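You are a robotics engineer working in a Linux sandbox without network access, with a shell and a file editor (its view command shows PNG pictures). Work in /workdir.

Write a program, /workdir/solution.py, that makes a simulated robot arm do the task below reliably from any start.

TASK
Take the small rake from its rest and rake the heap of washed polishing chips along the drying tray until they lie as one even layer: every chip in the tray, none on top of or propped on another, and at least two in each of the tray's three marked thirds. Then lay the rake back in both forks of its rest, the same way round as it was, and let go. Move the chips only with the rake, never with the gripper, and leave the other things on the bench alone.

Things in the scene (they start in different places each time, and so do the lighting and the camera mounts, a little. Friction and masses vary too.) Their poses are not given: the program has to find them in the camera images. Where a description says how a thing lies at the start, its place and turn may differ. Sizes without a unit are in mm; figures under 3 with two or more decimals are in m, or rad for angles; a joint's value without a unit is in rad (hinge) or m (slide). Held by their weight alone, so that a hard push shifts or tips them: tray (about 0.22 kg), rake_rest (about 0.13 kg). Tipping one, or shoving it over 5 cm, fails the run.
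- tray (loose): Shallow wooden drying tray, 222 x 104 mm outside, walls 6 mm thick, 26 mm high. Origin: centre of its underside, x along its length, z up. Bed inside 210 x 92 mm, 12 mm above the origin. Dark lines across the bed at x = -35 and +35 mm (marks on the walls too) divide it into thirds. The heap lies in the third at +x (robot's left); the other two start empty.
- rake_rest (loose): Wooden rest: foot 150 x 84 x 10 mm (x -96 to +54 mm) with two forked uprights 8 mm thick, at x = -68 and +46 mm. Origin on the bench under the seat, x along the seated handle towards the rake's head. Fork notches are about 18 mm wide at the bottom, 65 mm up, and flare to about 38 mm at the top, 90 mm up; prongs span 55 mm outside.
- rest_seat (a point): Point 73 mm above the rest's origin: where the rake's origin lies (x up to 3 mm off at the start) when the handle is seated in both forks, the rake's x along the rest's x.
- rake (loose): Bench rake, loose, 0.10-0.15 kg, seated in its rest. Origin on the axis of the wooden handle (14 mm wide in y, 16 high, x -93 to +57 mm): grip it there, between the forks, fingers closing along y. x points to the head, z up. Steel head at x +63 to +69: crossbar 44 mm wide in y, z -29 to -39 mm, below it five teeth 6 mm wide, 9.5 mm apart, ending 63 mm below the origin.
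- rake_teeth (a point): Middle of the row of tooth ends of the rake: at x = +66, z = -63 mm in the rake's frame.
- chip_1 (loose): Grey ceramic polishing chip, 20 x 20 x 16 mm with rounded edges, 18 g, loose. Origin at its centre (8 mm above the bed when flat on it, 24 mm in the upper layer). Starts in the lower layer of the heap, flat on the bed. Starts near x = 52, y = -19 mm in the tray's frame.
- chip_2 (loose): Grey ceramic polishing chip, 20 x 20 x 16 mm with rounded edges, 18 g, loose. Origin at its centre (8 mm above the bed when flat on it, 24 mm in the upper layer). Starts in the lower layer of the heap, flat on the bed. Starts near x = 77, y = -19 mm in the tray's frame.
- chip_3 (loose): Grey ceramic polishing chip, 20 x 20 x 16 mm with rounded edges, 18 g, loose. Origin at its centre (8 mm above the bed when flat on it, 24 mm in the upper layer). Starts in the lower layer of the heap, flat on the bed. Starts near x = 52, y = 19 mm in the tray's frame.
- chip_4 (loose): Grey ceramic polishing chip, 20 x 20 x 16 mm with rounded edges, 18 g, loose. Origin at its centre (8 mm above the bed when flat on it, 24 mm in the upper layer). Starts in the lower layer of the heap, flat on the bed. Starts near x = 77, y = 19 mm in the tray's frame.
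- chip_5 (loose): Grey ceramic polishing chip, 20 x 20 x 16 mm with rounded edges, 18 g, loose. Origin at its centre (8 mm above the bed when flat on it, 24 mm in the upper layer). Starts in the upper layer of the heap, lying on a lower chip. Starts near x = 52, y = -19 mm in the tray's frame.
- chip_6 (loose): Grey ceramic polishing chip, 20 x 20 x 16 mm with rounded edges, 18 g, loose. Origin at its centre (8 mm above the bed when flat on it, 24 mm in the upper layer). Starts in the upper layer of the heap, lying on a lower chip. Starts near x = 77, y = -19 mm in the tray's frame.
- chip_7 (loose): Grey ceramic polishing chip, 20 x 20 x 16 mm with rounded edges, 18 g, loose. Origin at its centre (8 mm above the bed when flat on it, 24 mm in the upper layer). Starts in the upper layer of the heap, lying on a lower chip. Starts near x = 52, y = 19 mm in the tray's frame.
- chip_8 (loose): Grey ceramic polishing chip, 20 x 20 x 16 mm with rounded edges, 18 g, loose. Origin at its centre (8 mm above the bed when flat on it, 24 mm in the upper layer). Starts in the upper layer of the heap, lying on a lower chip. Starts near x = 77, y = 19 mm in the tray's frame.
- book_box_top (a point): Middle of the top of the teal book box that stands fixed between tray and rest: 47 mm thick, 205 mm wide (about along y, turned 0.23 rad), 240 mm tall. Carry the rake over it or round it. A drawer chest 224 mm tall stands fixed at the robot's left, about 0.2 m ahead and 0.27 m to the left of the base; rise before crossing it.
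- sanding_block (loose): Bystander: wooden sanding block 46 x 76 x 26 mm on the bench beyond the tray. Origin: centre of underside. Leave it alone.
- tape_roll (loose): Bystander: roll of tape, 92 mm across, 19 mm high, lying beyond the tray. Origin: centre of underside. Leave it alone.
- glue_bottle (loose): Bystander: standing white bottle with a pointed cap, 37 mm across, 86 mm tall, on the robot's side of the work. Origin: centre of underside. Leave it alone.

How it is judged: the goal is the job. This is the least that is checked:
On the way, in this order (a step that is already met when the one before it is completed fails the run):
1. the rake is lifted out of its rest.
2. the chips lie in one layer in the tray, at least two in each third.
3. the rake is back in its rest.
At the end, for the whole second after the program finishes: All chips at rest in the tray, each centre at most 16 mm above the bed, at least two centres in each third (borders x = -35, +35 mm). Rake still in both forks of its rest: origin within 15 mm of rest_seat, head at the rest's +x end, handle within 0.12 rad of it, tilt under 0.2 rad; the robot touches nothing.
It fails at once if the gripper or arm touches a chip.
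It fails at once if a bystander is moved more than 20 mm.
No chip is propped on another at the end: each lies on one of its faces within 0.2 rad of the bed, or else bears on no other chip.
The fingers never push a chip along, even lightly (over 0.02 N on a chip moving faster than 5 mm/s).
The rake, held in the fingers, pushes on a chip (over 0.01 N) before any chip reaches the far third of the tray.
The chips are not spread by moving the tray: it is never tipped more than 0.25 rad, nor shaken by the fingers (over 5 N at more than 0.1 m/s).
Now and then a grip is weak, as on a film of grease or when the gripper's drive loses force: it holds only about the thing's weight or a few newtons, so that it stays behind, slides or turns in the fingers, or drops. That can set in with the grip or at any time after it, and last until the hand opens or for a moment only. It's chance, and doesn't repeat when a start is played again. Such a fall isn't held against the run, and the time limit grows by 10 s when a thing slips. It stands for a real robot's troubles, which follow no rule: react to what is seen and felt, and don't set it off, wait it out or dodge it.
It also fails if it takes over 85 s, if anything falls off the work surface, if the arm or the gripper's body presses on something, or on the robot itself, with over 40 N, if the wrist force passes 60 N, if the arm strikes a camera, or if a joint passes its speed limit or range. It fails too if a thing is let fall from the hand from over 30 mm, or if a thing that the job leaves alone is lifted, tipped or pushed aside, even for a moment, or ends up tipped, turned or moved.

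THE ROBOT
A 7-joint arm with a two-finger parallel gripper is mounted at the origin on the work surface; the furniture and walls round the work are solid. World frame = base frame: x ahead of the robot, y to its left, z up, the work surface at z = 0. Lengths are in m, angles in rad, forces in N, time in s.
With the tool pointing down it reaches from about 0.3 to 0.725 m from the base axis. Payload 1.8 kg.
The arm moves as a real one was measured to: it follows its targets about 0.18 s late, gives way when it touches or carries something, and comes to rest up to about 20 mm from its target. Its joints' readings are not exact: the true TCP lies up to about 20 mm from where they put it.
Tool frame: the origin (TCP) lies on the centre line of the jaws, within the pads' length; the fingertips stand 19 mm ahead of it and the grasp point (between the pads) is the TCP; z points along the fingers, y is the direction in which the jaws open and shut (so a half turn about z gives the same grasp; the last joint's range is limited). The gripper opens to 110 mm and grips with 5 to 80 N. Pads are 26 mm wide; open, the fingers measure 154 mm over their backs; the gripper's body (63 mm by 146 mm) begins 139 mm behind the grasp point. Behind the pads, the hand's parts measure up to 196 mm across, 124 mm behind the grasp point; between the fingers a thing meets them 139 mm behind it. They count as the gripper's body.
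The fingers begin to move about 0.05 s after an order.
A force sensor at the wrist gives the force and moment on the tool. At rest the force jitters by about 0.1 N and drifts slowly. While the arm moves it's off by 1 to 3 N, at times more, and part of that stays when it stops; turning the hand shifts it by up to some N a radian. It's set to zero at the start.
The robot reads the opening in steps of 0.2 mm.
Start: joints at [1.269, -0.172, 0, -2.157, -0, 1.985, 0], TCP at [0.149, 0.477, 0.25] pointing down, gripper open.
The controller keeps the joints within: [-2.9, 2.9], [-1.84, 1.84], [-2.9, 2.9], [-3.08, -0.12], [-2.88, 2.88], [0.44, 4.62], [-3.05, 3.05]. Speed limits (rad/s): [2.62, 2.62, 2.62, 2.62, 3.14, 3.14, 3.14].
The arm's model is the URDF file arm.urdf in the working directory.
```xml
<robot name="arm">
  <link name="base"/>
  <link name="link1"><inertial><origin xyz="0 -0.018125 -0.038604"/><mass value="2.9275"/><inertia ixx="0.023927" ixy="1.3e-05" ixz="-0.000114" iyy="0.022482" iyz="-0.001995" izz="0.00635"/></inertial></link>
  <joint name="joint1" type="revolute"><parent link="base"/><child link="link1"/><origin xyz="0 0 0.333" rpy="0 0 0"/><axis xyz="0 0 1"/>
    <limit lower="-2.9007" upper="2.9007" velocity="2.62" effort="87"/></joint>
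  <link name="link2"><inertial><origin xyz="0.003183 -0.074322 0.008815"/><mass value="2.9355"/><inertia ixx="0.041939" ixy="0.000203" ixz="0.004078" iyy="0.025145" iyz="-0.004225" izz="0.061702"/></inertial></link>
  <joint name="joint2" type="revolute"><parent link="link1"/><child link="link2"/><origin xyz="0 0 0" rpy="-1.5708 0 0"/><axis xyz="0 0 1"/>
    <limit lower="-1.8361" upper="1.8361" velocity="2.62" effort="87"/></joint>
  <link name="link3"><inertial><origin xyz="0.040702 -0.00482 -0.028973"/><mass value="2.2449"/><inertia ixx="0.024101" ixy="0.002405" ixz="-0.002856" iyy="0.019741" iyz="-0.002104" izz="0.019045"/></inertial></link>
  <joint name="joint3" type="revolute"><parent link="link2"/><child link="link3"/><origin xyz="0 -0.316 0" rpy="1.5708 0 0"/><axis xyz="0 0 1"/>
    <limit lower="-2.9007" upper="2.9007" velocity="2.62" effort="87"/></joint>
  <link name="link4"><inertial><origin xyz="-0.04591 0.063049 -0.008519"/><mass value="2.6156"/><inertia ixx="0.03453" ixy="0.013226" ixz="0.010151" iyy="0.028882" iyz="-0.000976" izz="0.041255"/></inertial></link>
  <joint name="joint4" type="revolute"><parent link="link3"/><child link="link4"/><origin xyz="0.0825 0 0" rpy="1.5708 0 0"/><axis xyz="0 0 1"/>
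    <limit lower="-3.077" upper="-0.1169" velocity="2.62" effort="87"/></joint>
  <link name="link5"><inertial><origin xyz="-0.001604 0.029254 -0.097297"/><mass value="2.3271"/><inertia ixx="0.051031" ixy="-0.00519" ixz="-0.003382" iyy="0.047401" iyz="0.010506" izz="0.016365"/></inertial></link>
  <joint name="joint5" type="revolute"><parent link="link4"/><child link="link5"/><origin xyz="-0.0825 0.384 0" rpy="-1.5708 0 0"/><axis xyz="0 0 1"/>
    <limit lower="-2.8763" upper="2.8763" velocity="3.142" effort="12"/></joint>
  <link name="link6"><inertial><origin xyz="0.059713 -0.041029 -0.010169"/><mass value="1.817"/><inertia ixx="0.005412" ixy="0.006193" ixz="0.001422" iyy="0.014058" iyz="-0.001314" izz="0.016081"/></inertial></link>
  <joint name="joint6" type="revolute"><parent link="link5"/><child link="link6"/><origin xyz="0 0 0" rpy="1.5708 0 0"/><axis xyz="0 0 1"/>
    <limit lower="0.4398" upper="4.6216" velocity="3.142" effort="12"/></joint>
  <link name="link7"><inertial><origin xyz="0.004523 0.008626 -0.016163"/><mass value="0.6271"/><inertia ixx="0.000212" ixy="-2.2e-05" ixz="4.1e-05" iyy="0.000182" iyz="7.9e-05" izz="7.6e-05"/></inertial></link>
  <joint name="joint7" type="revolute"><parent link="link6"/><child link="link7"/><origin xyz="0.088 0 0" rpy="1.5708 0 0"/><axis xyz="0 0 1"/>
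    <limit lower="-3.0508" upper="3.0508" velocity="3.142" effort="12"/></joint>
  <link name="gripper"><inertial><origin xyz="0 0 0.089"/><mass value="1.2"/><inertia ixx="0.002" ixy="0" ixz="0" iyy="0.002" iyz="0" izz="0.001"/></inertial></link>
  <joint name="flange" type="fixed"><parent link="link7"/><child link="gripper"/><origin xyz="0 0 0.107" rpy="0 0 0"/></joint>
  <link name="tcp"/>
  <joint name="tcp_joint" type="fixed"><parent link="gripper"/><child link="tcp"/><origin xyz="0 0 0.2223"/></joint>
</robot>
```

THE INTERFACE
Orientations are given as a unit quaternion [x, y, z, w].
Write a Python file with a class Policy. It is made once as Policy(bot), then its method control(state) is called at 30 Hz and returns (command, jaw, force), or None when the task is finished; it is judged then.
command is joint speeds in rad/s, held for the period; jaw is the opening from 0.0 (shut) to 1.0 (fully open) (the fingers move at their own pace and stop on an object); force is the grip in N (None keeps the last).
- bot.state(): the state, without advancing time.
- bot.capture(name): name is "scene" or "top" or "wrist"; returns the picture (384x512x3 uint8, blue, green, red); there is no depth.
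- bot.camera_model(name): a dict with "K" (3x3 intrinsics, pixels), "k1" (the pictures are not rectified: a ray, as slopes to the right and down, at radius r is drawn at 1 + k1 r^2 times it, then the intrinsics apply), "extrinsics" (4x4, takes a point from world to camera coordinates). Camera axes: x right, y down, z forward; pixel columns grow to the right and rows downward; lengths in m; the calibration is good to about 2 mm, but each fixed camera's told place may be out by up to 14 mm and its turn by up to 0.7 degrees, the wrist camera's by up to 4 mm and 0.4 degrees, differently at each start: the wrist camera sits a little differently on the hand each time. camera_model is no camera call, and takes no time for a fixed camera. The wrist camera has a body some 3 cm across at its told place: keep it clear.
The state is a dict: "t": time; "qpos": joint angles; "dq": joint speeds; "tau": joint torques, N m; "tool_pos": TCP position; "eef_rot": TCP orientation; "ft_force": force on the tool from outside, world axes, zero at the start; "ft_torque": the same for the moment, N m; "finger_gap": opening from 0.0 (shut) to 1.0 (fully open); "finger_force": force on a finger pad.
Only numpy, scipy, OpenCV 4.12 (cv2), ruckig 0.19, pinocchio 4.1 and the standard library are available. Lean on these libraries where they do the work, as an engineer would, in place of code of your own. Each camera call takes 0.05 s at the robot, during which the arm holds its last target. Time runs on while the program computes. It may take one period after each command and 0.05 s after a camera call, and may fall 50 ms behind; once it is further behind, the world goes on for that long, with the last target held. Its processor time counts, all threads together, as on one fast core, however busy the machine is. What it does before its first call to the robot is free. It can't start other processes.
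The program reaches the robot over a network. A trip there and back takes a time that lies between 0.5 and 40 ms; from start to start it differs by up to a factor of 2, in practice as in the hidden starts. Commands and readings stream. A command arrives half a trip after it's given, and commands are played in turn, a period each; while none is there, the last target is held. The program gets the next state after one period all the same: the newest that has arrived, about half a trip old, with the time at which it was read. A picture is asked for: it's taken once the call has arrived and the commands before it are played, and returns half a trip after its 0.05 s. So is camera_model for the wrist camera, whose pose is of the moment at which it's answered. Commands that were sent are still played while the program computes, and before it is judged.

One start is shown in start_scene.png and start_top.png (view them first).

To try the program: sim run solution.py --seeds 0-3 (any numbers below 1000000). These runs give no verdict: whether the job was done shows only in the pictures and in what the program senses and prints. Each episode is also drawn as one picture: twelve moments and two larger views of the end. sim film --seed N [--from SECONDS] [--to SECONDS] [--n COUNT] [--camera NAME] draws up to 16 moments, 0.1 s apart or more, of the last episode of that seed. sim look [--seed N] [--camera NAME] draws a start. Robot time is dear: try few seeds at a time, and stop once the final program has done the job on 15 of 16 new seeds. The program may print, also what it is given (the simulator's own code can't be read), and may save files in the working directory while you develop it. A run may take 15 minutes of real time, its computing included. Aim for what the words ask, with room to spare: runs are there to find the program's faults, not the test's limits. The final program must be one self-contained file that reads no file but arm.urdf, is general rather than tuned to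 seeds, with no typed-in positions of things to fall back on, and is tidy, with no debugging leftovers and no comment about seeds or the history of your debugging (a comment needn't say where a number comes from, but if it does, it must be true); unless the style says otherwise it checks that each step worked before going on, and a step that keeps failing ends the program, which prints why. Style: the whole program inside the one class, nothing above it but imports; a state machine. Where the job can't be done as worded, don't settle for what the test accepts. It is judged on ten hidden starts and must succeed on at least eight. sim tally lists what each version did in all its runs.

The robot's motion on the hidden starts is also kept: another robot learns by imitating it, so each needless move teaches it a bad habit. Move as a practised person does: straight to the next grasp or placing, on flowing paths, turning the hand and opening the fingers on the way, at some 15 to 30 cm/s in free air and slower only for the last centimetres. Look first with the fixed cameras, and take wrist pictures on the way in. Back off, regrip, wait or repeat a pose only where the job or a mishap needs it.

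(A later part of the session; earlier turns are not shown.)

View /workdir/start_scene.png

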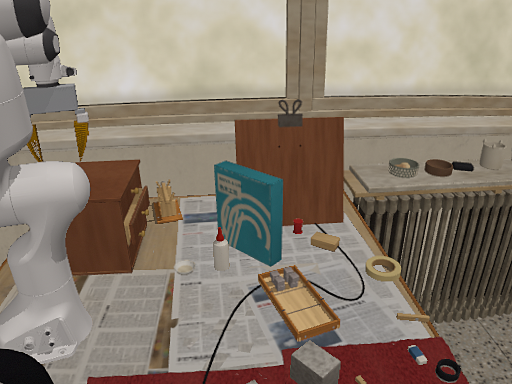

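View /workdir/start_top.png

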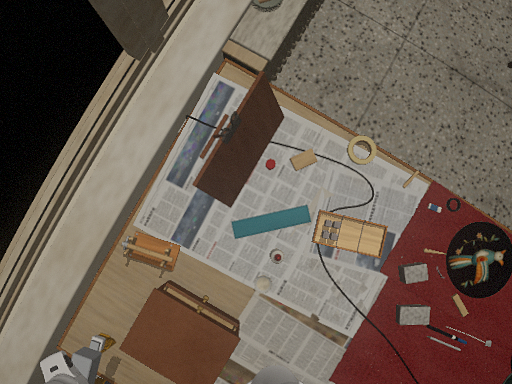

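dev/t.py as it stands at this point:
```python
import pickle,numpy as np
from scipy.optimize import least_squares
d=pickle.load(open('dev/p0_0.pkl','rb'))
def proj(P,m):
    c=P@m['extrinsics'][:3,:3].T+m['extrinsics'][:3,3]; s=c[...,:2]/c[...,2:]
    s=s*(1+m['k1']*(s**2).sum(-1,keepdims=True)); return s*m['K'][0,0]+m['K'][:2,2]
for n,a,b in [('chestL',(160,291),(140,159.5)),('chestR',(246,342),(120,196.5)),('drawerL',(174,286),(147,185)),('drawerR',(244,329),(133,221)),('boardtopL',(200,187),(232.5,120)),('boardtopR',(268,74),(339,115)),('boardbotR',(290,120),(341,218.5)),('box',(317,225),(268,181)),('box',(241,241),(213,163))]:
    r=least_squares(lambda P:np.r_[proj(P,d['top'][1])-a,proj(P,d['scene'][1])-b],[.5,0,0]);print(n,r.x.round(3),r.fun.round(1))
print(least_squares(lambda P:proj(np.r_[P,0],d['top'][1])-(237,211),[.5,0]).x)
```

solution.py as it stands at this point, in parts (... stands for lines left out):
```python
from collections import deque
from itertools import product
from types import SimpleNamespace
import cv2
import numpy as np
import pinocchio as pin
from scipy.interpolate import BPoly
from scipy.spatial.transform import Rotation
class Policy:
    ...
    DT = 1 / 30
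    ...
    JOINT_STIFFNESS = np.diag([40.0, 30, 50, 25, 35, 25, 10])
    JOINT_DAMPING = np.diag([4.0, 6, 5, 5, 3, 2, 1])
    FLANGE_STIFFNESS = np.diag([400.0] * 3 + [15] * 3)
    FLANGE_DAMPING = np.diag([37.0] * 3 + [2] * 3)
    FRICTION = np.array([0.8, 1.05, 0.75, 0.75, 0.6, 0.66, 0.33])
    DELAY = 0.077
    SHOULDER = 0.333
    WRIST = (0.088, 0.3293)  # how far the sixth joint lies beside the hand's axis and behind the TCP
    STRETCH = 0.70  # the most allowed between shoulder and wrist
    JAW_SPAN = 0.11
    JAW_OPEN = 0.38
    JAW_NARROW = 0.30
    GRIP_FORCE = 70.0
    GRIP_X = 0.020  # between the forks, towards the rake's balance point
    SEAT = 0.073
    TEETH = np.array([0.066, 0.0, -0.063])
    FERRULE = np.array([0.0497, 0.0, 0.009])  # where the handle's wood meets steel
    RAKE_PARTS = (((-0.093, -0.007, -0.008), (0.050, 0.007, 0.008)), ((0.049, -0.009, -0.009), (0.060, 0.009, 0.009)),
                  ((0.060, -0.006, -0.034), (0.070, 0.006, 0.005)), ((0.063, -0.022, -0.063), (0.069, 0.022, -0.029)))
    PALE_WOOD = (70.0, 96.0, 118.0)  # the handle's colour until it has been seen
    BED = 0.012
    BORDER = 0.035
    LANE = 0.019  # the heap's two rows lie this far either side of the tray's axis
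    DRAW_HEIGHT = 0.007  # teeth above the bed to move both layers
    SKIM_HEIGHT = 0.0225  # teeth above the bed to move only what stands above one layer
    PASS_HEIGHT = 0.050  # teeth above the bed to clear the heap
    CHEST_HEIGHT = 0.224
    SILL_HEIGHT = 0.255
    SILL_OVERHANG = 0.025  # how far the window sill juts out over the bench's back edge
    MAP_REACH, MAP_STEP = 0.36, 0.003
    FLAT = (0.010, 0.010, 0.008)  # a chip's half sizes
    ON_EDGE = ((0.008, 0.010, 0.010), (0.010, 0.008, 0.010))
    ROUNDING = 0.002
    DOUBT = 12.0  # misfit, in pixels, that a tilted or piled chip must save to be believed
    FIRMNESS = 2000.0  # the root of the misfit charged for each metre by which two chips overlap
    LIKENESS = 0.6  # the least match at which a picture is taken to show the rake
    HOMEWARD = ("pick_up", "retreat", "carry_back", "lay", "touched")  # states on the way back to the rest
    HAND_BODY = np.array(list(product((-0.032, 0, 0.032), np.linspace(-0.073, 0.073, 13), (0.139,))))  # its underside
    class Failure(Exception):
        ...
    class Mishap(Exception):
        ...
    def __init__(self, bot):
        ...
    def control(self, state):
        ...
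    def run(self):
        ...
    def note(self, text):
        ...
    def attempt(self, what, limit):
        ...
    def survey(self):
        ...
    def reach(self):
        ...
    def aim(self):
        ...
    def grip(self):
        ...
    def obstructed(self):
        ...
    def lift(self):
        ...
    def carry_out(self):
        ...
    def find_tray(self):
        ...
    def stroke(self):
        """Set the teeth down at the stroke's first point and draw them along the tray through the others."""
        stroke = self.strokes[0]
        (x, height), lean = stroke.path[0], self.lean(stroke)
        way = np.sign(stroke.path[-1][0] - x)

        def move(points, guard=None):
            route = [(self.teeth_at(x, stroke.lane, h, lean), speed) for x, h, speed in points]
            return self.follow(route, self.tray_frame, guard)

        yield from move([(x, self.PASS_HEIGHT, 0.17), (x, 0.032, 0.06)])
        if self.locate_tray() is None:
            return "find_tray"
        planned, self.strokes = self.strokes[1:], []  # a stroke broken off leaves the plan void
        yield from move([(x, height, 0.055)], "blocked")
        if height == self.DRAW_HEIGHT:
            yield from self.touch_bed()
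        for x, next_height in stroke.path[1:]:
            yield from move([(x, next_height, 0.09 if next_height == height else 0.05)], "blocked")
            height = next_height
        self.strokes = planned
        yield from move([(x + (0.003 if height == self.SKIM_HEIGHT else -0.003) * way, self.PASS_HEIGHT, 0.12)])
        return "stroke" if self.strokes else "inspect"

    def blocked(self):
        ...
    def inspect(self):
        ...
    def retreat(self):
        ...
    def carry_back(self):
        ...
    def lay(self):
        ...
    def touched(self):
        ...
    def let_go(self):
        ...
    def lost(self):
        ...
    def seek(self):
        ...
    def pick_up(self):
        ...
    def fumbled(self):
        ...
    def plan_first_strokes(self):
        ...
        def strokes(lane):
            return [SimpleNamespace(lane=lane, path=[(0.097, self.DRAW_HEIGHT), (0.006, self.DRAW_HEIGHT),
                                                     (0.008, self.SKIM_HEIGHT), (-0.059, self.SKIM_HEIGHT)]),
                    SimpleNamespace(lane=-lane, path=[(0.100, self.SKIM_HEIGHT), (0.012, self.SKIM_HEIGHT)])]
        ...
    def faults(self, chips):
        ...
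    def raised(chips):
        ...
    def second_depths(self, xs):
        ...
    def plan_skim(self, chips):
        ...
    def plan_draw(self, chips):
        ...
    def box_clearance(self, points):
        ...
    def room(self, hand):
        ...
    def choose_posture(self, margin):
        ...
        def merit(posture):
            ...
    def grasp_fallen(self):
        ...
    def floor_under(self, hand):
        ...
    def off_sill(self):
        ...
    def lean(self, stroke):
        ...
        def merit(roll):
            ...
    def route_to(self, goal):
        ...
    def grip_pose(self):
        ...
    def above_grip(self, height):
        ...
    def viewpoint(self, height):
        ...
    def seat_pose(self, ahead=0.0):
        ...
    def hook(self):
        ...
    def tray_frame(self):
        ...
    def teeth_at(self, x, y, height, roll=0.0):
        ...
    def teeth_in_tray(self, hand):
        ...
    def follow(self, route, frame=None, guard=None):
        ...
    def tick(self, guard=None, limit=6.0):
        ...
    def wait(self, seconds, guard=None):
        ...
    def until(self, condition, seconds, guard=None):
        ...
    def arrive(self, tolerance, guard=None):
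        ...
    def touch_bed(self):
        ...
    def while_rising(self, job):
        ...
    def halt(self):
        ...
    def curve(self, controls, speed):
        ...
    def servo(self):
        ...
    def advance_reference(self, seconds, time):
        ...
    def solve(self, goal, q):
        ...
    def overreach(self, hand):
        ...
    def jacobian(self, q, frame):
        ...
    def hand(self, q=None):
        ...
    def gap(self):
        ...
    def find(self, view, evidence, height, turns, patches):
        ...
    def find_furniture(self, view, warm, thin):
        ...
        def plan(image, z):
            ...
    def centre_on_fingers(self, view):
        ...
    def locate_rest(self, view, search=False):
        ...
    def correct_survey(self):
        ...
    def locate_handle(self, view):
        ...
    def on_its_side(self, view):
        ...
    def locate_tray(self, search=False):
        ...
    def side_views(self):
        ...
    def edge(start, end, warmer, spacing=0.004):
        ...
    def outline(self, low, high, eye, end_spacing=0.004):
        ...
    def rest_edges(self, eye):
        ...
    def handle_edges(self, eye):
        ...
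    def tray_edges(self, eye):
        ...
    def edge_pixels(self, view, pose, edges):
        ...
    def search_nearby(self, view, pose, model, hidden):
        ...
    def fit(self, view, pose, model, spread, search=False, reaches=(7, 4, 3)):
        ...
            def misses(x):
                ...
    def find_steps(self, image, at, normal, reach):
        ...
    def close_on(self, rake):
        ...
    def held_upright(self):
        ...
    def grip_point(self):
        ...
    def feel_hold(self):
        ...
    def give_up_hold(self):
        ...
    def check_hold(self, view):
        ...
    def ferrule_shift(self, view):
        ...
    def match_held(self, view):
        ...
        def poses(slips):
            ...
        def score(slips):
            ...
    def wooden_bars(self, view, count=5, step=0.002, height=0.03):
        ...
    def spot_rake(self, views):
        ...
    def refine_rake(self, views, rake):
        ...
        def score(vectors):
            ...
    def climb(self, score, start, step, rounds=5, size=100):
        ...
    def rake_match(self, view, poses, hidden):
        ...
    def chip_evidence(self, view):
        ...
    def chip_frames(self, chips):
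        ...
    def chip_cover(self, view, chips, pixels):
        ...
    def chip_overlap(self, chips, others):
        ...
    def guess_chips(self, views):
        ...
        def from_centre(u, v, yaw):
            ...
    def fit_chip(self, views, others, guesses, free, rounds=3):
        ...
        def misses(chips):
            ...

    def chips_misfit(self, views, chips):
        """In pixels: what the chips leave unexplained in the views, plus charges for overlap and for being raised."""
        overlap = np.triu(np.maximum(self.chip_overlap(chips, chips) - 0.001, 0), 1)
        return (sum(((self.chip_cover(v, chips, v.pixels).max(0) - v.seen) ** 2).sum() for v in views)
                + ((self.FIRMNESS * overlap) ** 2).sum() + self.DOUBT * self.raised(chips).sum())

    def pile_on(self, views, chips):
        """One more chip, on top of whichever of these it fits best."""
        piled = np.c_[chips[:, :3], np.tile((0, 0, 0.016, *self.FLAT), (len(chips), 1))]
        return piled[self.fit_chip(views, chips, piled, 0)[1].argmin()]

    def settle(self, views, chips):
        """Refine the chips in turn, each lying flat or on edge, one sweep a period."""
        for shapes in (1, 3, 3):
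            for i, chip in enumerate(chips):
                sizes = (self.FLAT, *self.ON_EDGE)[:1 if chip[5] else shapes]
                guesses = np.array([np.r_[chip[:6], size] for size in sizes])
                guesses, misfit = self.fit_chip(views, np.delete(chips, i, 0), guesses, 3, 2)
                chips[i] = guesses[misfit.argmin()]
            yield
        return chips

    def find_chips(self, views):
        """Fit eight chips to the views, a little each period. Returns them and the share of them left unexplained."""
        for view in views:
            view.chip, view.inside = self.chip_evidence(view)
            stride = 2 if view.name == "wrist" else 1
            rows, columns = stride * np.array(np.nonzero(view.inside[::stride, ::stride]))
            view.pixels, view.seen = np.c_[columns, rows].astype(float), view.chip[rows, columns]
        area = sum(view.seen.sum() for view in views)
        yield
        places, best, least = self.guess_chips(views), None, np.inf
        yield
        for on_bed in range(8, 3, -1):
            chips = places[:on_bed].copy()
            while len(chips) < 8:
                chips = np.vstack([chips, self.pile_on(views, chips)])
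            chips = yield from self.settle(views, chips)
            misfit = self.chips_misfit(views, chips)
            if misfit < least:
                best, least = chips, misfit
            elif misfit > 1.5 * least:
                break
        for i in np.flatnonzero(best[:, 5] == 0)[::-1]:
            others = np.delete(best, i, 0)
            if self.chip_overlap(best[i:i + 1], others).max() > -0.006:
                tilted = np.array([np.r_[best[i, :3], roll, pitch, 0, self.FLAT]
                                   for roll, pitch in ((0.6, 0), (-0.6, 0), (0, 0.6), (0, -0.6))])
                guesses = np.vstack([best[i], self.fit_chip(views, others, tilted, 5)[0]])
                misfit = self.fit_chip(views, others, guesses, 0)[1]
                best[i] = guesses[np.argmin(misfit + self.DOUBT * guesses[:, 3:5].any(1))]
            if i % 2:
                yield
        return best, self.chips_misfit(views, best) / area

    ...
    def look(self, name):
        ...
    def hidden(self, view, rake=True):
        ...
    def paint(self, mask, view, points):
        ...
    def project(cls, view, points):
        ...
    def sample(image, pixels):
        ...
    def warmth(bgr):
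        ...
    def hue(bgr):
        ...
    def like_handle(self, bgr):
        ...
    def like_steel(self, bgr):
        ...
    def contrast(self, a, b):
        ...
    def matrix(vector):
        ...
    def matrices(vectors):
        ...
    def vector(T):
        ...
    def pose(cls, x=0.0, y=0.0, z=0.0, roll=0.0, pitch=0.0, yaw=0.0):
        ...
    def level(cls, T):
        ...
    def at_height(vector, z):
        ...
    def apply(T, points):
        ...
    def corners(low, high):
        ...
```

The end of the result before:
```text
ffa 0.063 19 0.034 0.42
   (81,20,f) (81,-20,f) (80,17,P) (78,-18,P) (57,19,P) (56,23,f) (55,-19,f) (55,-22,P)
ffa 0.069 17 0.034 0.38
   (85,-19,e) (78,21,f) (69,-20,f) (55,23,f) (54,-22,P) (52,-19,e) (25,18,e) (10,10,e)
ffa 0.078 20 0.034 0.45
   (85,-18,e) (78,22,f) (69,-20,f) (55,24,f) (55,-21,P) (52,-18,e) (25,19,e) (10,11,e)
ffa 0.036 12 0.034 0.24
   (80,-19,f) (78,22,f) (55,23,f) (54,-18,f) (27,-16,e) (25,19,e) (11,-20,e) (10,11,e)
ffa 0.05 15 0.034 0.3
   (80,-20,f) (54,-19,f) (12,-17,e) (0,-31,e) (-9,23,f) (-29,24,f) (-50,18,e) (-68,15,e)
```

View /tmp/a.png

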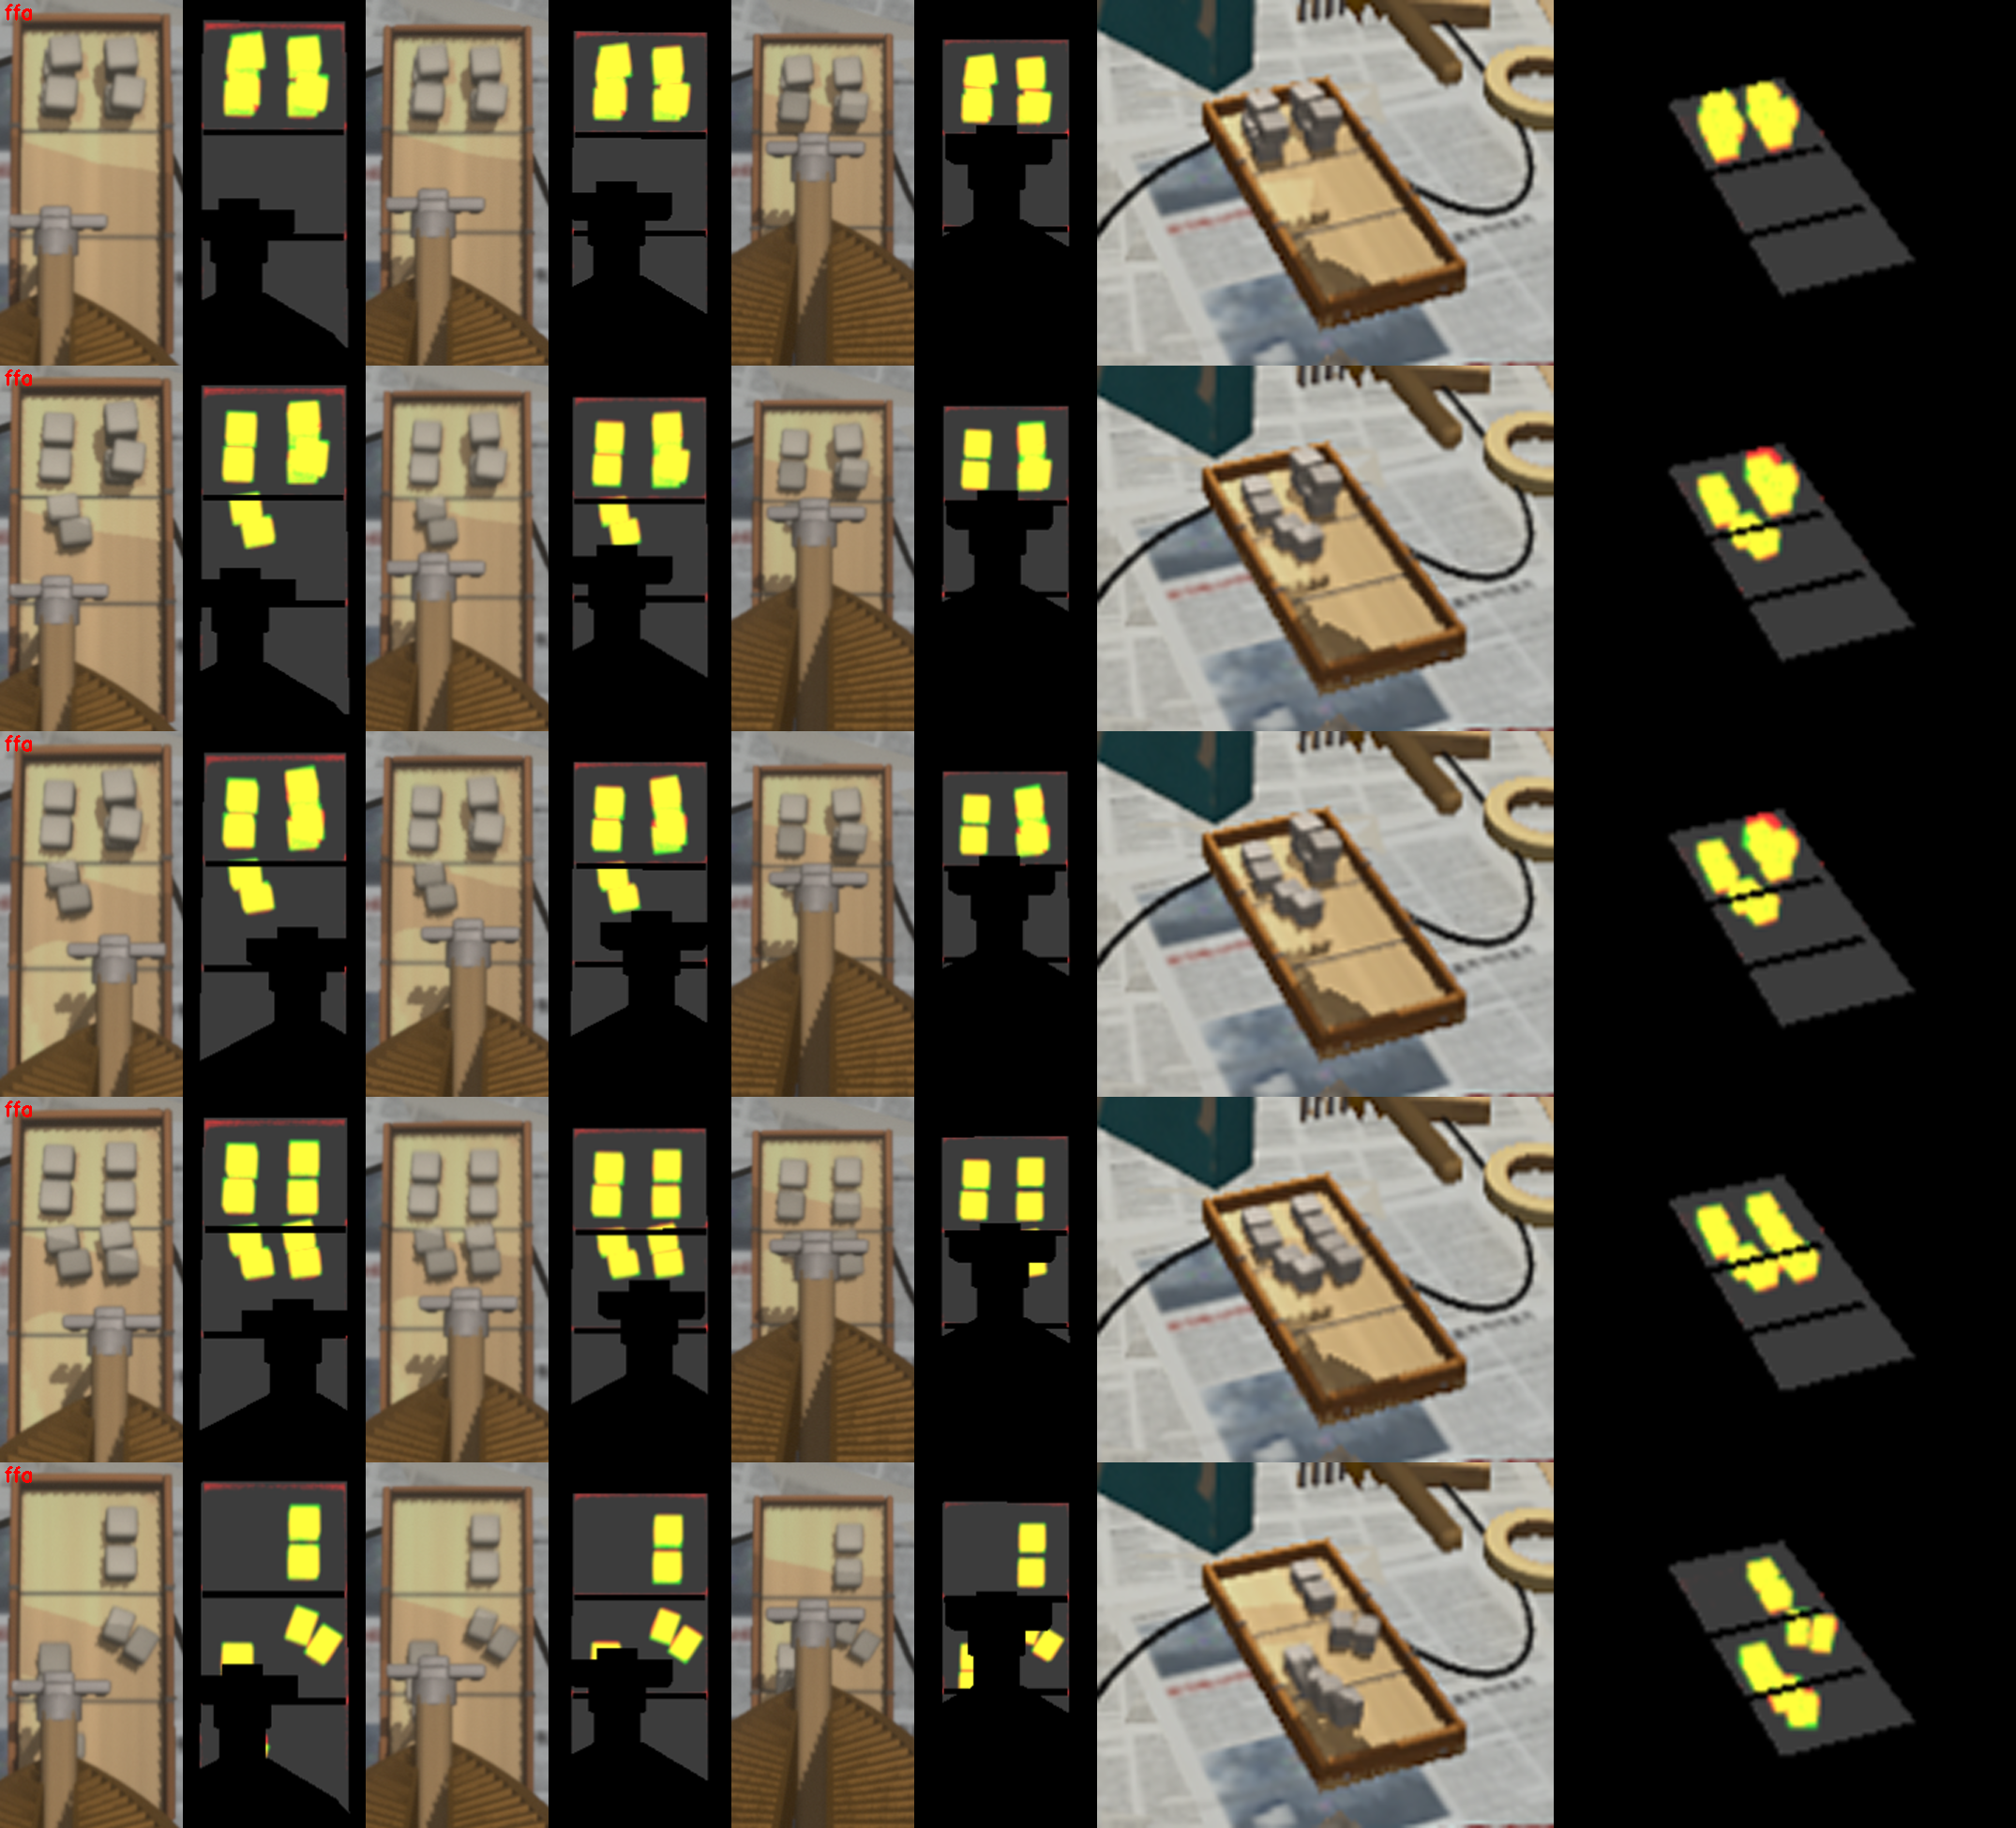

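```bash
cd /workdir && python3 - <<'E'
s=open('solution.py').read()
def rep(a,b,n=1):
    global s
    assert s.count(a)==n,(a,s.count(a))
    s=s.replace(a,b)
def between(a,b,new):
    global s
    i=s.index(a);j=s.index(b,i);s=s[:i]+new+s[j:]
between("        places, best, least =","        for i in np.flatnonzero(best",'''        chips, best, least = self.guess_chips(views), None, np.inf
        yield
        for piled in range(5):
            if piled:
                chips = self.pile_one(views, chips)
            chips = yield from self.settle(views, chips)
            misfit = self.chips_misfit(views, chips)
            if misfit < least:
                best, least = chips, misfit
            elif misfit > 1.5 * least:
                break
''')
between("    def pile_on","    def settle",'''    def pile_one(self, views, chips):
        """The chips with the one that is least missed on the bed put on top of whichever other it fits best."""
        on_bed = np.flatnonzero(chips[:, 5] == 0)
        covers = [self.chip_cover(view, chips[on_bed], view.pixels) for view in views]
        misfits = [sum(((np.delete(cover, k, 0).max(0) - view.seen) ** 2).sum() for view, cover in zip(views, covers))
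                   for k in range(len(on_bed))]
        others = np.delete(chips, on_bed[np.argmin(misfits)], 0)
        piled = np.c_[others[:, :3], np.tile((0, 0, 0.016, *self.FLAT), (7, 1))]
        others[:, 6:] = self.FLAT
        return np.vstack([others, piled[self.fit_chip(views, others, piled, 0)[1].argmin()]])

''')
rep('''        yield from move([(x, self.PASS_HEIGHT, 0.17), (x, 0.032, 0.06)])''','''        entry = x - 0.0045 * way if abs(x) > 0.09 else x  # behind a heap the teeth slant in from over the end wall
        yield from move([(entry, self.PASS_HEIGHT, 0.17), (entry, 0.032, 0.06)])''')
rep("(0.097, self.DRAW_HEIGHT)","(0.098, self.DRAW_HEIGHT)")
open('solution.py','w').write(s)
E
OMP_NUM_THREADS=1 python3 dev/t_chips.py ffa acb 897 68a f35 03f 13b| sed 's/ g0//g'; OMP_NUM_THREADS=1 python3 dev/t_syn.py
```

```text
ffa 0.098 19 0.034 0.41
   (86,17,f) (81,-20,f) (80,-18,P) (75,19,P) (62,-19,P) (56,23,f) (55,-22,f) (54,20,P)
ffa 0.099 20 0.035 0.42
   (84,-19,f) (78,21,f) (68,-19,P) (57,-22,f) (55,23,f) (26,18,e) (11,11,f) (8,11,P)
ffa 0.079 20 0.036 0.44
   (85,-18,e) (78,22,f) (69,-20,f) (55,24,f) (54,-20,P) (51,-18,e) (25,19,e) (10,11,e)
ffa 0.036 12 0.035 0.25
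   (80,-19,f) (78,22,f) (55,23,f) (54,-18,f) (27,-16,e) (25,19,e) (11,-20,e) (10,11,e)
ffa 0.05 15 0.036 0.31
   (80,-20,f) (54,-19,f) (12,-17,e) (0,-31,e) (-9,23,f) (-29,24,f) (-50,18,e) (-68,15,e)
acb 0.061 19 0.038 0.44
   (79,-20,f) (77,-19,P) (51,-15,f) (47,-18,P) (10,23,f) (10,21,P) (-9,20,f) (-10,20,P)
acb 0.051 20 0.036 0.43
   (78,-18,f) (51,-15,f) (20,-21,f) (10,23,f) (4,21,P) (2,-9,P) (2,-8,f) (-13,21,e)
acb 0.052 15 0.036 0.3
   (78,-18,f) (51,-15,f) (20,-22,f) (-18,23,e) (-21,-9,e) (-32,22,e) (-42,4,e) (-48,21,e)
897 0.039 14 0.035 0.3
   (78,-15,f) (14,-19,f) (-1,24,f) (-14,-20,f) (-17,-19,P) (-20,25,f) (-47,23,f) (-67,25,e)
897 0.034 12 0.035 0.24
   (78,-15,f) (14,-19,f) (-1,24,f) (-14,-20,f) (-21,25,f) (-37,-20,e) (-47,23,f) (-67,24,e)
897 0.035 12 0.035 0.25
   (78,-15,f) (44,-19,f) (25,-20,e) (8,-21,f) (-1,24,f) (-20,25,f) (-47,23,f) (-67,25,e)
68a 0.082 19 0.035 0.44
   (82,-23,f) (76,-20,P) (54,-16,f) (53,-20,P) (38,21,P) (38,23,f) (21,18,P) (17,19,f)
68a 0.036 17 0.037 0.39
   (78,-20,f) (54,-16,f) (37,23,f) (35,21,P) (27,-22,f) (17,18,f) (17,18,P) (9,-27,e)
68a 0.028 12 0.036 0.25
   (78,-20,f) (53,-16,f) (37,24,f) (27,-22,f) (18,17,f) (10,-27,e) (-12,20,f) (-31,20,e)
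68a 0.027 12 0.036 0.26
   (78,-20,f) (53,-16,f) (27,-22,f) (10,-27,e) (-6,24,f) (-26,18,f) (-46,19,f) (-66,19,e)
f35 0.066 19 0.036 0.44
   (77,-16,P) (70,-17,f) (51,-18,P) (51,-17,f) (6,16,f) (3,17,P) (-15,22,f) (-16,21,P)
f35 0.058 17 0.037 0.4
   (78,-17,f) (52,-19,f) (26,-15,f) (25,-15,P) (9,-21,e) (6,17,T-0.1,-0.1) (-3,18,P) (-18,23,f)
f35 0.019 12 0.038 0.28
   (78,-18,f) (52,-19,f) (25,-15,e) (10,-21,e) (6,16,f) (-14,22,f) (-37,18,e) (-54,20,e)
f35 0.019 12 0.037 0.26
   (78,-18,f) (52,-19,f) (26,-15,e) (10,-21,e) (-5,16,f) (-24,22,f) (-43,18,e) (-60,20,e)
03f 0.047 14 0.037 0.33
   (81,32,f) (79,15,e) (76,-18,f) (75,-19,P) (55,-20,f) (54,16,f) (52,37,e) (28,-6,e)
03f 0.022 12 0.037 0.28
   (81,34,e) (79,16,f) (77,-18,f) (55,-20,f) (54,17,f) (52,38,e) (23,-25,e) (21,-3,e)
03f 0.021 12 0.036 0.26
   (81,34,e) (52,38,e) (-23,-22,f) (-23,18,f) (-37,-5,e) (-41,-29,f) (-43,17,f) (-58,-35,e)
13b 0.089 14 0.037 0.34
   (97,13,e) (85,-16,e) (79,18,e) (71,3,e) (68,-17,P) (67,-16,f) (54,19,f) (51,-19,e)
13b 0.022 12 0.038 0.28
   (97,14,e) (79,16,f) (79,-18,f) (54,20,f) (53,-16,f) (31,4,e) (29,-27,e) (13,-27,e)
1 0 0.046 true 0.029 
   (77,-25) (57,-16P) (56,-18) (35,-21) (34,17) (-4,23) (-25,25) (-46,22) 
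   (76,-25) (60,-16) (44,-19) (33,18) (29,-20) (-5,23) (-26,25) (-46,22)
2 0 0.094 true 0.038 
   (76,-21) (39,-18) (39,-19P) (25,24P) (21,22) (4,-20) (-7,20) (-33,-20) 
   (77,-21) (48,-19) (34,-18) (31,26) (18,22) (4,-20) (-7,20) (-33,-20)
1 0 0.045 true 0.027 
   (64,-21) (32,-26P) (25,-23) (6,15) (4,-18) (-15,18) (-44,18) (-63,19) 
   (64,-20) (35,-27) (21,-22) (6,15) (4,-18) (-15,18) (-44,19) (-63,19)
1 0 0.045 true 0.035 
   (39,-27) (22,15) (18,-20) (3,24) (-3,-22) (-18,20) (-39,19) (-41,21P) 
   (39,-27) (22,15) (17,-19) (3,24) (-4,-21) (-17,21) (-35,11) (-44,25)
1 0 0.050 true 0.035 
   (74,24) (67,-25P) (64,-23) (53,21) (43,-21) (32,22) (24,-21) (5,-16) 
   (74,24) (71,-26) (56,-22) (53,22) (38,-20) (32,22) (21,-20) (4,-16)
1 0 0.053 true 0.030 
   (73,24) (55,-19P) (55,-17) (38,19) (34,-18) (17,17) (8,-11) (-4,23) 
   (73,25) (62,-20) (47,-17) (38,19) (32,-18) (17,18) (7,-11) (-4,23)
missed 6 false 0 count wrong 28 err>6mm 10 t 0.32242493067083333
```

```bash
cd /workdir && python3 - <<'E'
s=open('solution.py').read()
def between(a,b,new):
    global s
    i=s.index(a);j=s.index(b,i);s=s[:i]+new+s[j:]
between("        chips, best, least =","        for i in np.flatnonzero(best",'''        places, best, least = self.guess_chips(views), None, np.inf
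        yield
        for on_bed in range(8, 3, -1):
            chips = yield from self.settle(views, self.pile_up(views, places[:on_bed]))
            misfit = self.chips_misfit(views, chips)
            if misfit < least:
                best, least = chips, misfit
            elif misfit > 1.5 * least:
                break
        while 0 < np.count_nonzero(best[:, 5]) < 4:  # a pile's side is easily taken for one more chip on the bed
            chips = yield from self.settle(views, self.pile_up(views, self.thin_out(views, best[best[:, 5] == 0])))
            misfit = self.chips_misfit(views, chips)
            if misfit >= least:
                break
            best, least = chips, misfit
''')
between("    def pile_one","    def settle",'''    def pile_up(self, views, chips):
        """These chips, and the rest of the eight on top of whichever of them they fit best."""
        chips = chips.copy()
        piled = np.c_[chips[:, :3], np.tile((0, 0, 0.016, *self.FLAT), (len(chips), 1))]
        while len(chips) < 8:
            chips = np.vstack([chips, piled[self.fit_chip(views, chips, piled, 0)[1].argmin()]])
        return chips

    def thin_out(self, views, chips):
        """These chips, laid flat, without the one that is least missed."""
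        chips = np.c_[chips[:, :6], np.tile(self.FLAT, (len(chips), 1))]
        return min((np.delete(chips, i, 0) for i in range(len(chips))), key=lambda rest: self.chips_misfit(views, rest))

''')
open('solution.py','w').write(s)
E
OMP_NUM_THREADS=1 python3 dev/t_chips.py ffa acb 897 68a f35 03f 13b| sed 's/ g0//g'; OMP_NUM_THREADS=1 python3 dev/t_syn.py
```

```text
ffa 0.063 19 0.037 0.46
   (81,20,f) (81,-20,f) (80,17,P) (78,-18,P) (57,19,P) (56,23,f) (55,-19,f) (55,-22,P)
ffa 0.069 20 0.037 0.48
   (85,-19,e) (78,21,f) (69,-20,f) (55,23,f) (54,-22,P) (52,-19,e) (25,18,e) (10,10,e)
ffa 0.078 23 0.037 0.56
   (85,-18,e) (78,22,f) (69,-20,f) (55,24,f) (55,-21,P) (52,-18,e) (25,19,e) (10,11,e)
ffa 0.036 12 0.037 0.26
   (80,-19,f) (78,22,f) (55,23,f) (54,-18,f) (27,-16,e) (25,19,e) (11,-20,e) (10,11,e)
ffa 0.05 15 0.037 0.33
   (80,-20,f) (54,-19,f) (12,-17,e) (0,-31,e) (-9,23,f) (-29,24,f) (-50,18,e) (-68,15,e)
acb 0.051 22 0.037 0.53
   (78,-21,P) (78,-18,f) (51,-15,f) (47,-18,P) (10,21,P) (9,23,f) (-10,20,P) (-11,21,f)
acb 0.031 20 0.036 0.45
   (78,-18,f) (51,-15,f) (20,-21,f) (10,21,P) (9,23,f) (2,-8,e) (-10,19,P) (-11,21,f)
acb 0.039 20 0.038 0.44
   (78,-18,f) (51,-15,f) (20,-22,f) (-19,24,f) (-21,-9,e) (-22,22,P) (-40,21,f) (-41,20,P)
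897 0.039 17 0.038 0.4
   (78,-15,f) (14,-19,f) (-1,24,f) (-14,-20,f) (-17,-19,P) (-20,25,f) (-47,23,f) (-67,25,e)
897 0.034 12 0.037 0.24
   (78,-15,f) (14,-19,f) (-1,24,f) (-14,-20,f) (-21,25,f) (-37,-20,e) (-47,23,f) (-67,24,e)
897 0.035 12 0.037 0.25
   (78,-15,f) (44,-19,f) (25,-20,e) (8,-21,f) (-1,24,f) (-20,25,f) (-47,23,f) (-67,25,e)
68a 0.046 19 0.037 0.45
   (79,-20,f) (78,-22,P) (54,-16,f) (53,-20,P) (38,23,f) (35,21,P) (17,18,f) (16,18,P)
68a 0.035 20 0.038 0.48
   (78,-20,f) (54,-16,f) (37,23,f) (35,21,P) (27,-22,f) (17,18,f) (16,18,P) (9,-27,e)
68a 0.028 12 0.037 0.26
   (78,-20,f) (53,-16,f) (37,24,f) (27,-22,f) (18,17,f) (10,-27,e) (-12,20,f) (-31,20,e)
68a 0.027 12 0.038 0.25
   (78,-20,f) (53,-16,f) (27,-22,f) (10,-27,e) (-6,24,f) (-26,18,f) (-46,19,f) (-66,19,e)
f35 0.048 19 0.037 0.44
   (79,-16,P) (77,-17,f) (54,-17,P) (52,-17,f) (6,16,f) (4,17,P) (-15,21,f) (-16,21,P)
f35 0.026 20 0.037 0.48
   (78,-17,f) (52,-19,f) (25,-15,e) (10,-21,e) (6,16,f) (4,17,P) (-15,22,f) (-16,21,P)
f35 0.019 12 0.038 0.25
   (78,-18,f) (52,-19,f) (25,-15,e) (10,-21,e) (6,16,f) (-14,22,f) (-37,18,e) (-54,20,e)
f35 0.019 12 0.037 0.25
   (78,-18,f) (52,-19,f) (26,-15,e) (10,-21,e) (-5,16,f) (-24,22,f) (-43,18,e) (-60,20,e)
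03f 0.025 17 0.038 0.39
   (81,34,e) (80,-20,P) (79,16,f) (77,-18,f) (55,-20,f) (54,16,f) (52,37,e) (28,-6,e)
03f 0.022 12 0.037 0.26
   (81,34,e) (79,16,f) (77,-18,f) (55,-20,f) (54,17,f) (52,38,e) (23,-25,e) (21,-3,e)
03f 0.021 12 0.035 0.24
   (81,34,e) (52,38,e) (-23,-22,f) (-23,18,f) (-37,-5,e) (-41,-29,f) (-43,17,f) (-58,-35,e)
13b 0.066 20 0.036 0.46
   (97,13,e) (79,18,e) (79,-18,f) (71,0,f) (69,1,P) (54,19,f) (53,-16,f) (53,-19,P)
13b 0.022 12 0.037 0.26
   (97,14,e) (79,16,f) (79,-18,f) (54,20,f) (53,-16,f) (31,4,e) (29,-27,e) (13,-27,e)
1 0 0.045 true 0.035 
   (39,-27) (22,15) (18,-20) (3,24) (-3,-22) (-18,20) (-39,19) (-41,21P) 
   (39,-27) (22,15) (17,-19) (3,24) (-4,-21) (-17,21) (-35,11) (-44,25)
missed 1 false 0 count wrong 1 err>6mm 2 t 0.3693173339541667
```

```bash
cd /workdir && sed 's/    row=\[\]/    if len(out)==1:\n        T=np.array([[x\/1e3,y\/1e3,0,0,0,z,*(P.ON_EDGE[0] if e else P.FLAT)] for x,y,z,e in [(80,-19,0,0),(79,-18,.016,0),(54,-19,0,0),(55,-22,.016,0),(78,21,0,0),(55,23,0,0),(25,18,0,1),(10,10,0,1)]]);T=drain(P.settle(views,T))[0];print("true",P.chips_misfit(views,T),"est",P.chips_misfit(views,chips));print(P.guess_chips(views)[:,:2]*1e3);C=P.thin_out(views,chips[chips[:,5]==0]);print(C[:,:2]*1e3);C=P.pile_up(views,C)\n        for _ in range(3):C=drain(P.settle(views,C))[0];print((C[:,[0,1,5]]*1e3).round().tolist(),P.chips_misfit(views,C))\n    row=[]/' dev/t_chips.py > /tmp/t.py; OMP_NUM_THREADS=1 python3 /tmp/t.py ffa | sed -n 5,26p
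```

```text
true 110.2080421174826 est 167.82890794053915
[[ 78.   21. ]
 [ 54.   22.5]
 [ 84.  -19.5]
 [ 10.5  10.5]
 [ 57.  -22.5]
 [ 27.   18. ]
 [ 66.  -18. ]
 [ 51.  -18. ]]
[[ 77.9897  21.191 ]
 [ 55.0454  22.9494]
 [ 85.2245 -19.1714]
 [ 10.3758  10.3283]
 [ 51.8443 -18.7252]
 [ 25.1582  17.9252]]
[[78.0, 21.0, 0.0], [55.0, 23.0, 0.0], [84.0, -19.0, 0.0], [10.0, 11.0, 0.0], [55.0, -19.0, 0.0], [26.0, 18.0, 0.0], [55.0, -22.0, 16.0], [8.0, 11.0, 16.0]] 187.66392632563898
[[78.0, 21.0, 0.0], [55.0, 23.0, 0.0], [84.0, -19.0, 0.0], [11.0, 11.0, 0.0], [55.0, -19.0, 0.0], [26.0, 18.0, 0.0], [55.0, -22.0, 16.0], [8.0, 11.0, 16.0]] 187.14951878371554
[[78.0, 21.0, 0.0], [55.0, 23.0, 0.0], [84.0, -19.0, 0.0], [11.0, 11.0, 0.0], [55.0, -19.0, 0.0], [26.0, 18.0, 0.0], [55.0, -22.0, 16.0], [9.0, 11.0, 16.0]] 188.62041775517977
ffa 0.078 23 0.035 0.52
   (85,-18,e g0) (78,22,f g0) (69,-20,f g0) (55,24,f g0) (55,-21,P g0) (52,-18,e g0) (25,19,e g0) (10,11,e g0)
ffa 0.036 12 0.036 0.25
   (80,-19,f g0) (78,22,f g0) (55,23,f g0) (54,-18,f g0) (27,-16,e g0) (25,19,e g0) (11,-20,e g0) (10,11,e g0)
```

```bash
cd /workdir && python3 - <<'E'
s=open('solution.py').read()
def between(a,b,new):
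    global s
    i=s.index(a);j=s.index(b,i);s=s[:i]+new+s[j:]
s=s.replace('''            chips = np.vstack([chips, piled[self.fit_chip(views, chips, piled, 0)[1].argmin()]])
''','''            guesses, misfit = self.fit_chip(views, chips, piled, 2, 2)
            chips, piled = np.vstack([chips, guesses[misfit.argmin()]]), np.delete(piled, misfit.argmin(), 0)
            yield
''').replace('''whichever of them they fit best."""''','''whichever of them they fit best, one a period."""''')
between("        while 0 < np.count_nonzero","        for i in np.flatnonzero(best","")
between("    def thin_out","    def settle","")
s=s.replace('''            chips = yield from self.settle(views, self.pile_up(views, places[:on_bed]))
''','''            chips = yield from self.pile_up(views, places[:on_bed])
            chips = yield from self.settle(views, chips)
''')
open('solution.py','w').write(s)
E
OMP_NUM_THREADS=1 python3 dev/t_chips.py ffa acb 897 68a f35 03f 13b| sed 's/ g0//g'; OMP_NUM_THREADS=1 python3 dev/t_syn.py;OMP_NUM_THREADS=1 python3 dev/t_chips.py 02f 05f 173 2ae 348 39e 4dc 6e8 792 83b 952 c02 f3a f48 52e 04a 751 11d 11b 498 23f 299 6f2 c0a f4d | grep -c "P \|T"
```

```text
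ffa 0.079 29 0.039 0.47
   (81,20,f) (81,-20,f) (80,17,P) (78,-18,P) (57,19,P) (56,23,f) (56,-19,P) (55,-22,f)
ffa 0.047 23 0.036 0.4
   (81,-20,f) (78,-18,P) (78,21,f) (55,23,f) (55,-19,f) (54,-22,P) (25,18,e) (10,10,e)
ffa 0.05 23 0.036 0.4
   (81,-19,f) (78,-18,P) (78,22,f) (55,24,f) (55,-22,P) (55,-18,f) (25,19,e) (10,11,e)
ffa 0.036 13 0.037 0.25
   (80,-19,f) (78,22,f) (55,23,f) (54,-18,f) (27,-16,e) (25,19,e) (11,-20,e) (10,11,e)
ffa 0.05 18 0.037 0.32
   (80,-20,f) (54,-19,f) (12,-17,e) (0,-31,e) (-9,23,f) (-29,24,f) (-50,18,e) (-68,15,e)
acb 0.252 17 0.037 0.33
   (88,-24,e) (73,-11,e) (69,-23,e) (52,-11,e) (46,-23,e) (11,23,f) (-9,20,P) (-11,21,f)
acb 0.032 23 0.037 0.39
   (78,-18,f) (51,-15,f) (20,-21,f) (10,23,f) (9,21,P) (2,-8,e) (-10,19,P) (-11,21,f)
acb 0.039 23 0.037 0.37
   (78,-18,f) (51,-15,f) (20,-22,f) (-19,24,f) (-21,-9,e) (-22,22,P) (-41,21,f) (-41,20,P)
897 0.039 17 0.037 0.33
   (78,-15,f) (14,-19,f) (-1,24,f) (-14,-20,f) (-17,-19,P) (-20,25,f) (-47,23,f) (-67,25,e)
897 0.034 13 0.037 0.25
   (78,-15,f) (14,-19,f) (-1,24,f) (-14,-20,f) (-21,25,f) (-37,-20,e) (-47,23,f) (-67,24,e)
897 0.035 13 0.039 0.27
   (78,-15,f) (44,-19,f) (25,-20,e) (8,-21,f) (-1,24,f) (-20,25,f) (-47,23,f) (-67,25,e)
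68a 0.046 29 0.039 0.48
   (79,-20,f) (78,-22,P) (54,-16,f) (53,-20,P) (38,23,f) (35,21,P) (17,18,f) (16,18,P)
68a 0.035 23 0.038 0.44
   (78,-20,f) (54,-16,f) (37,23,f) (35,21,P) (27,-22,f) (17,18,f) (16,18,P) (9,-27,e)
68a 0.028 13 0.038 0.27
   (78,-20,f) (53,-16,f) (37,24,f) (27,-22,f) (18,17,f) (10,-27,e) (-12,20,f) (-31,20,e)
68a 0.027 13 0.038 0.27
   (78,-20,f) (53,-16,f) (27,-22,f) (10,-27,e) (-6,24,f) (-26,18,f) (-46,19,f) (-66,19,e)
f35 0.043 29 0.039 0.47
   (79,-16,P) (78,-17,f) (54,-16,P) (52,-19,f) (6,16,f) (4,17,P) (-15,21,P) (-17,23,f)
f35 0.026 23 0.038 0.42
   (78,-17,f) (52,-19,f) (25,-15,e) (10,-21,e) (6,16,f) (4,17,P) (-15,21,P) (-16,22,f)
f35 0.019 13 0.037 0.26
   (78,-18,f) (52,-19,f) (25,-15,e) (10,-21,e) (6,16,f) (-14,22,f) (-37,18,e) (-54,20,e)
f35 0.019 13 0.037 0.26
   (78,-18,f) (52,-19,f) (26,-15,e) (10,-21,e) (-5,16,f) (-24,22,f) (-43,18,e) (-60,20,e)
03f 0.025 17 0.038 0.33
   (81,34,e) (80,-20,P) (79,16,f) (77,-18,f) (55,-20,f) (54,16,f) (52,37,e) (28,-6,e)
03f 0.022 13 0.037 0.26
   (81,34,e) (79,16,f) (77,-18,f) (55,-20,f) (54,17,f) (52,38,e) (23,-25,e) (21,-3,e)
03f 0.021 13 0.037 0.24
   (81,34,e) (52,38,e) (-23,-22,f) (-23,18,f) (-37,-5,e) (-41,-29,f) (-43,17,f) (-58,-35,e)
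13b 0.068 23 0.038 0.41
   (97,13,e) (79,18,e) (79,-18,f) (71,0,f) (69,1,P) (54,19,f) (53,-19,P) (53,-17,f)
13b 0.022 13 0.038 0.27
   (97,14,e) (79,16,f) (79,-18,f) (54,20,f) (53,-16,f) (31,4,e) (29,-27,e) (13,-27,e)
missed 0 false 0 count wrong 0 err>6mm 0 t 0.34238568499583333
0
Traceback (most recent call last):
  File "/workdir/dev/t_chips.py", line 31, in <module>
    row=np.hstack(row);out.append(np.pad(row,((0,0),(0,2150-row.shape[1]),(0,0))));cv2.putText(out[-1],r,(5,20),0,.7,(0,0,255),2)
                                  ~~~~~~^^^^^^^^^^^^^^^^^^^^^^^^^^^^^^^^^^^^^^^^^
ValueError: index can't contain negative values
```

```bash
cd /workdir && sed -i 's/elif misfit > 1.5 \* least:/elif 1.5 * least < min(misfit, 0.15 * area):/' solution.py && sed -i 's/2150/2400/' dev/t_chips.py && OMP_NUM_THREADS=1 python3 dev/t_chips.py acb | sed 's/ g0//g'; OMP_NUM_THREADS=1 python3 dev/t_chips.py 02f 05f 173 2ae 348 39e 4dc 6e8 792 83b 952 c02 f3a f48 52e 04a 751 11d 11b 498 23f 299 6f2 c0a f4d >/tmp/o.txt; grep -c "P \|T" /tmp/o.txt; wc -l /tmp/o.txt; pyflakes solution.py; awk 'length>120' solution.py; sim run solution.py --seeds 108-115 | grep -v drawn
```

```text
acb 0.066 29 0.037 0.44
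   (78,-20,P) (78,-18,f) (49,-19,f) (49,-15,P) (10,21,P) (10,23,f) (-9,20,P) (-11,21,f)
acb 0.032 23 0.037 0.39
   (78,-18,f) (51,-15,f) (20,-21,f) (10,23,f) (9,21,P) (2,-8,e) (-10,19,P) (-11,21,f)
acb 0.039 23 0.037 0.37
   (78,-18,f) (51,-15,f) (20,-22,f) (-19,24,f) (-21,-9,e) (-22,22,P) (-41,21,f) (-41,20,P)
0
46 /tmp/o.txt
seed 108: ran (22.91 s, 0.14 s of it while the program computed)
  peaks (forces smoothed over 0.04 s; joint_speed as a share of its limit): {'wrist_N': 3.3, 'joint_speed': 0.3}
seed 109: ran (23.42 s, 0.2 s of it while the program computed)
  peaks (forces smoothed over 0.04 s; joint_speed as a share of its limit): {'wrist_N': 2.84, 'joint_speed': 0.24}
  printed:
    5.6 s: the rake slipped in the fingers, its teeth by 4 mm
seed 110: ran (23.07 s, 0.13 s of it while the program computed)
  peaks (forces smoothed over 0.04 s; joint_speed as a share of its limit): {'wrist_N': 2.88, 'joint_speed': 0.28}
seed 111: ran (23.73 s, 0.13 s of it while the program computed)
  peaks (forces smoothed over 0.04 s; joint_speed as a share of its limit): {'wrist_N': 2.89, 'joint_speed': 0.3}
seed 112: ran (22.82 s, 0.12 s of it while the program computed)
  peaks (forces smoothed over 0.04 s; joint_speed as a share of its limit): {'wrist_N': 3.76, 'joint_speed': 0.23}
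seed 113: ran (23.61 s, 0.13 s of it while the program computed)
  peaks (forces smoothed over 0.04 s; joint_speed as a share of its limit): {'wrist_N': 3.42, 'joint_speed': 0.23}
seed 114: ran (23.09 s, 0.13 s of it while the program computed)
  peaks (forces smoothed over 0.04 s; joint_speed as a share of its limit): {'wrist_N': 4.06, 'joint_speed': 0.25}
seed 115: ran (39.05 s, 0.23 s of it while the program computed)
  peaks (forces smoothed over 0.04 s; joint_speed as a share of its limit): {'wrist_N': 3.34, 'joint_speed': 0.28}
  printed:
    16.8 s: a chip at x = -5 mm lies on or against another; the near third holds fewer than two chips
    21.2 s: the near third holds fewer than two chips
    26.9 s: the near third holds fewer than two chips
8 run
Traceback (most recent call last):
  File "/workdir/dev/t_chips.py", line 31, in <module>
    row=np.hstack(row);out.append(np.pad(row,((0,0),(0,2400-row.shape[1]),(0,0))));cv2.putText(out[-1],r,(5,20),0,.7,(0,0,255),2)
                                  ~~~~~~^^^^^^^^^^^^^^^^^^^^^^^^^^^^^^^^^^^^^^^^^
ValueError: index can't contain negative values
```

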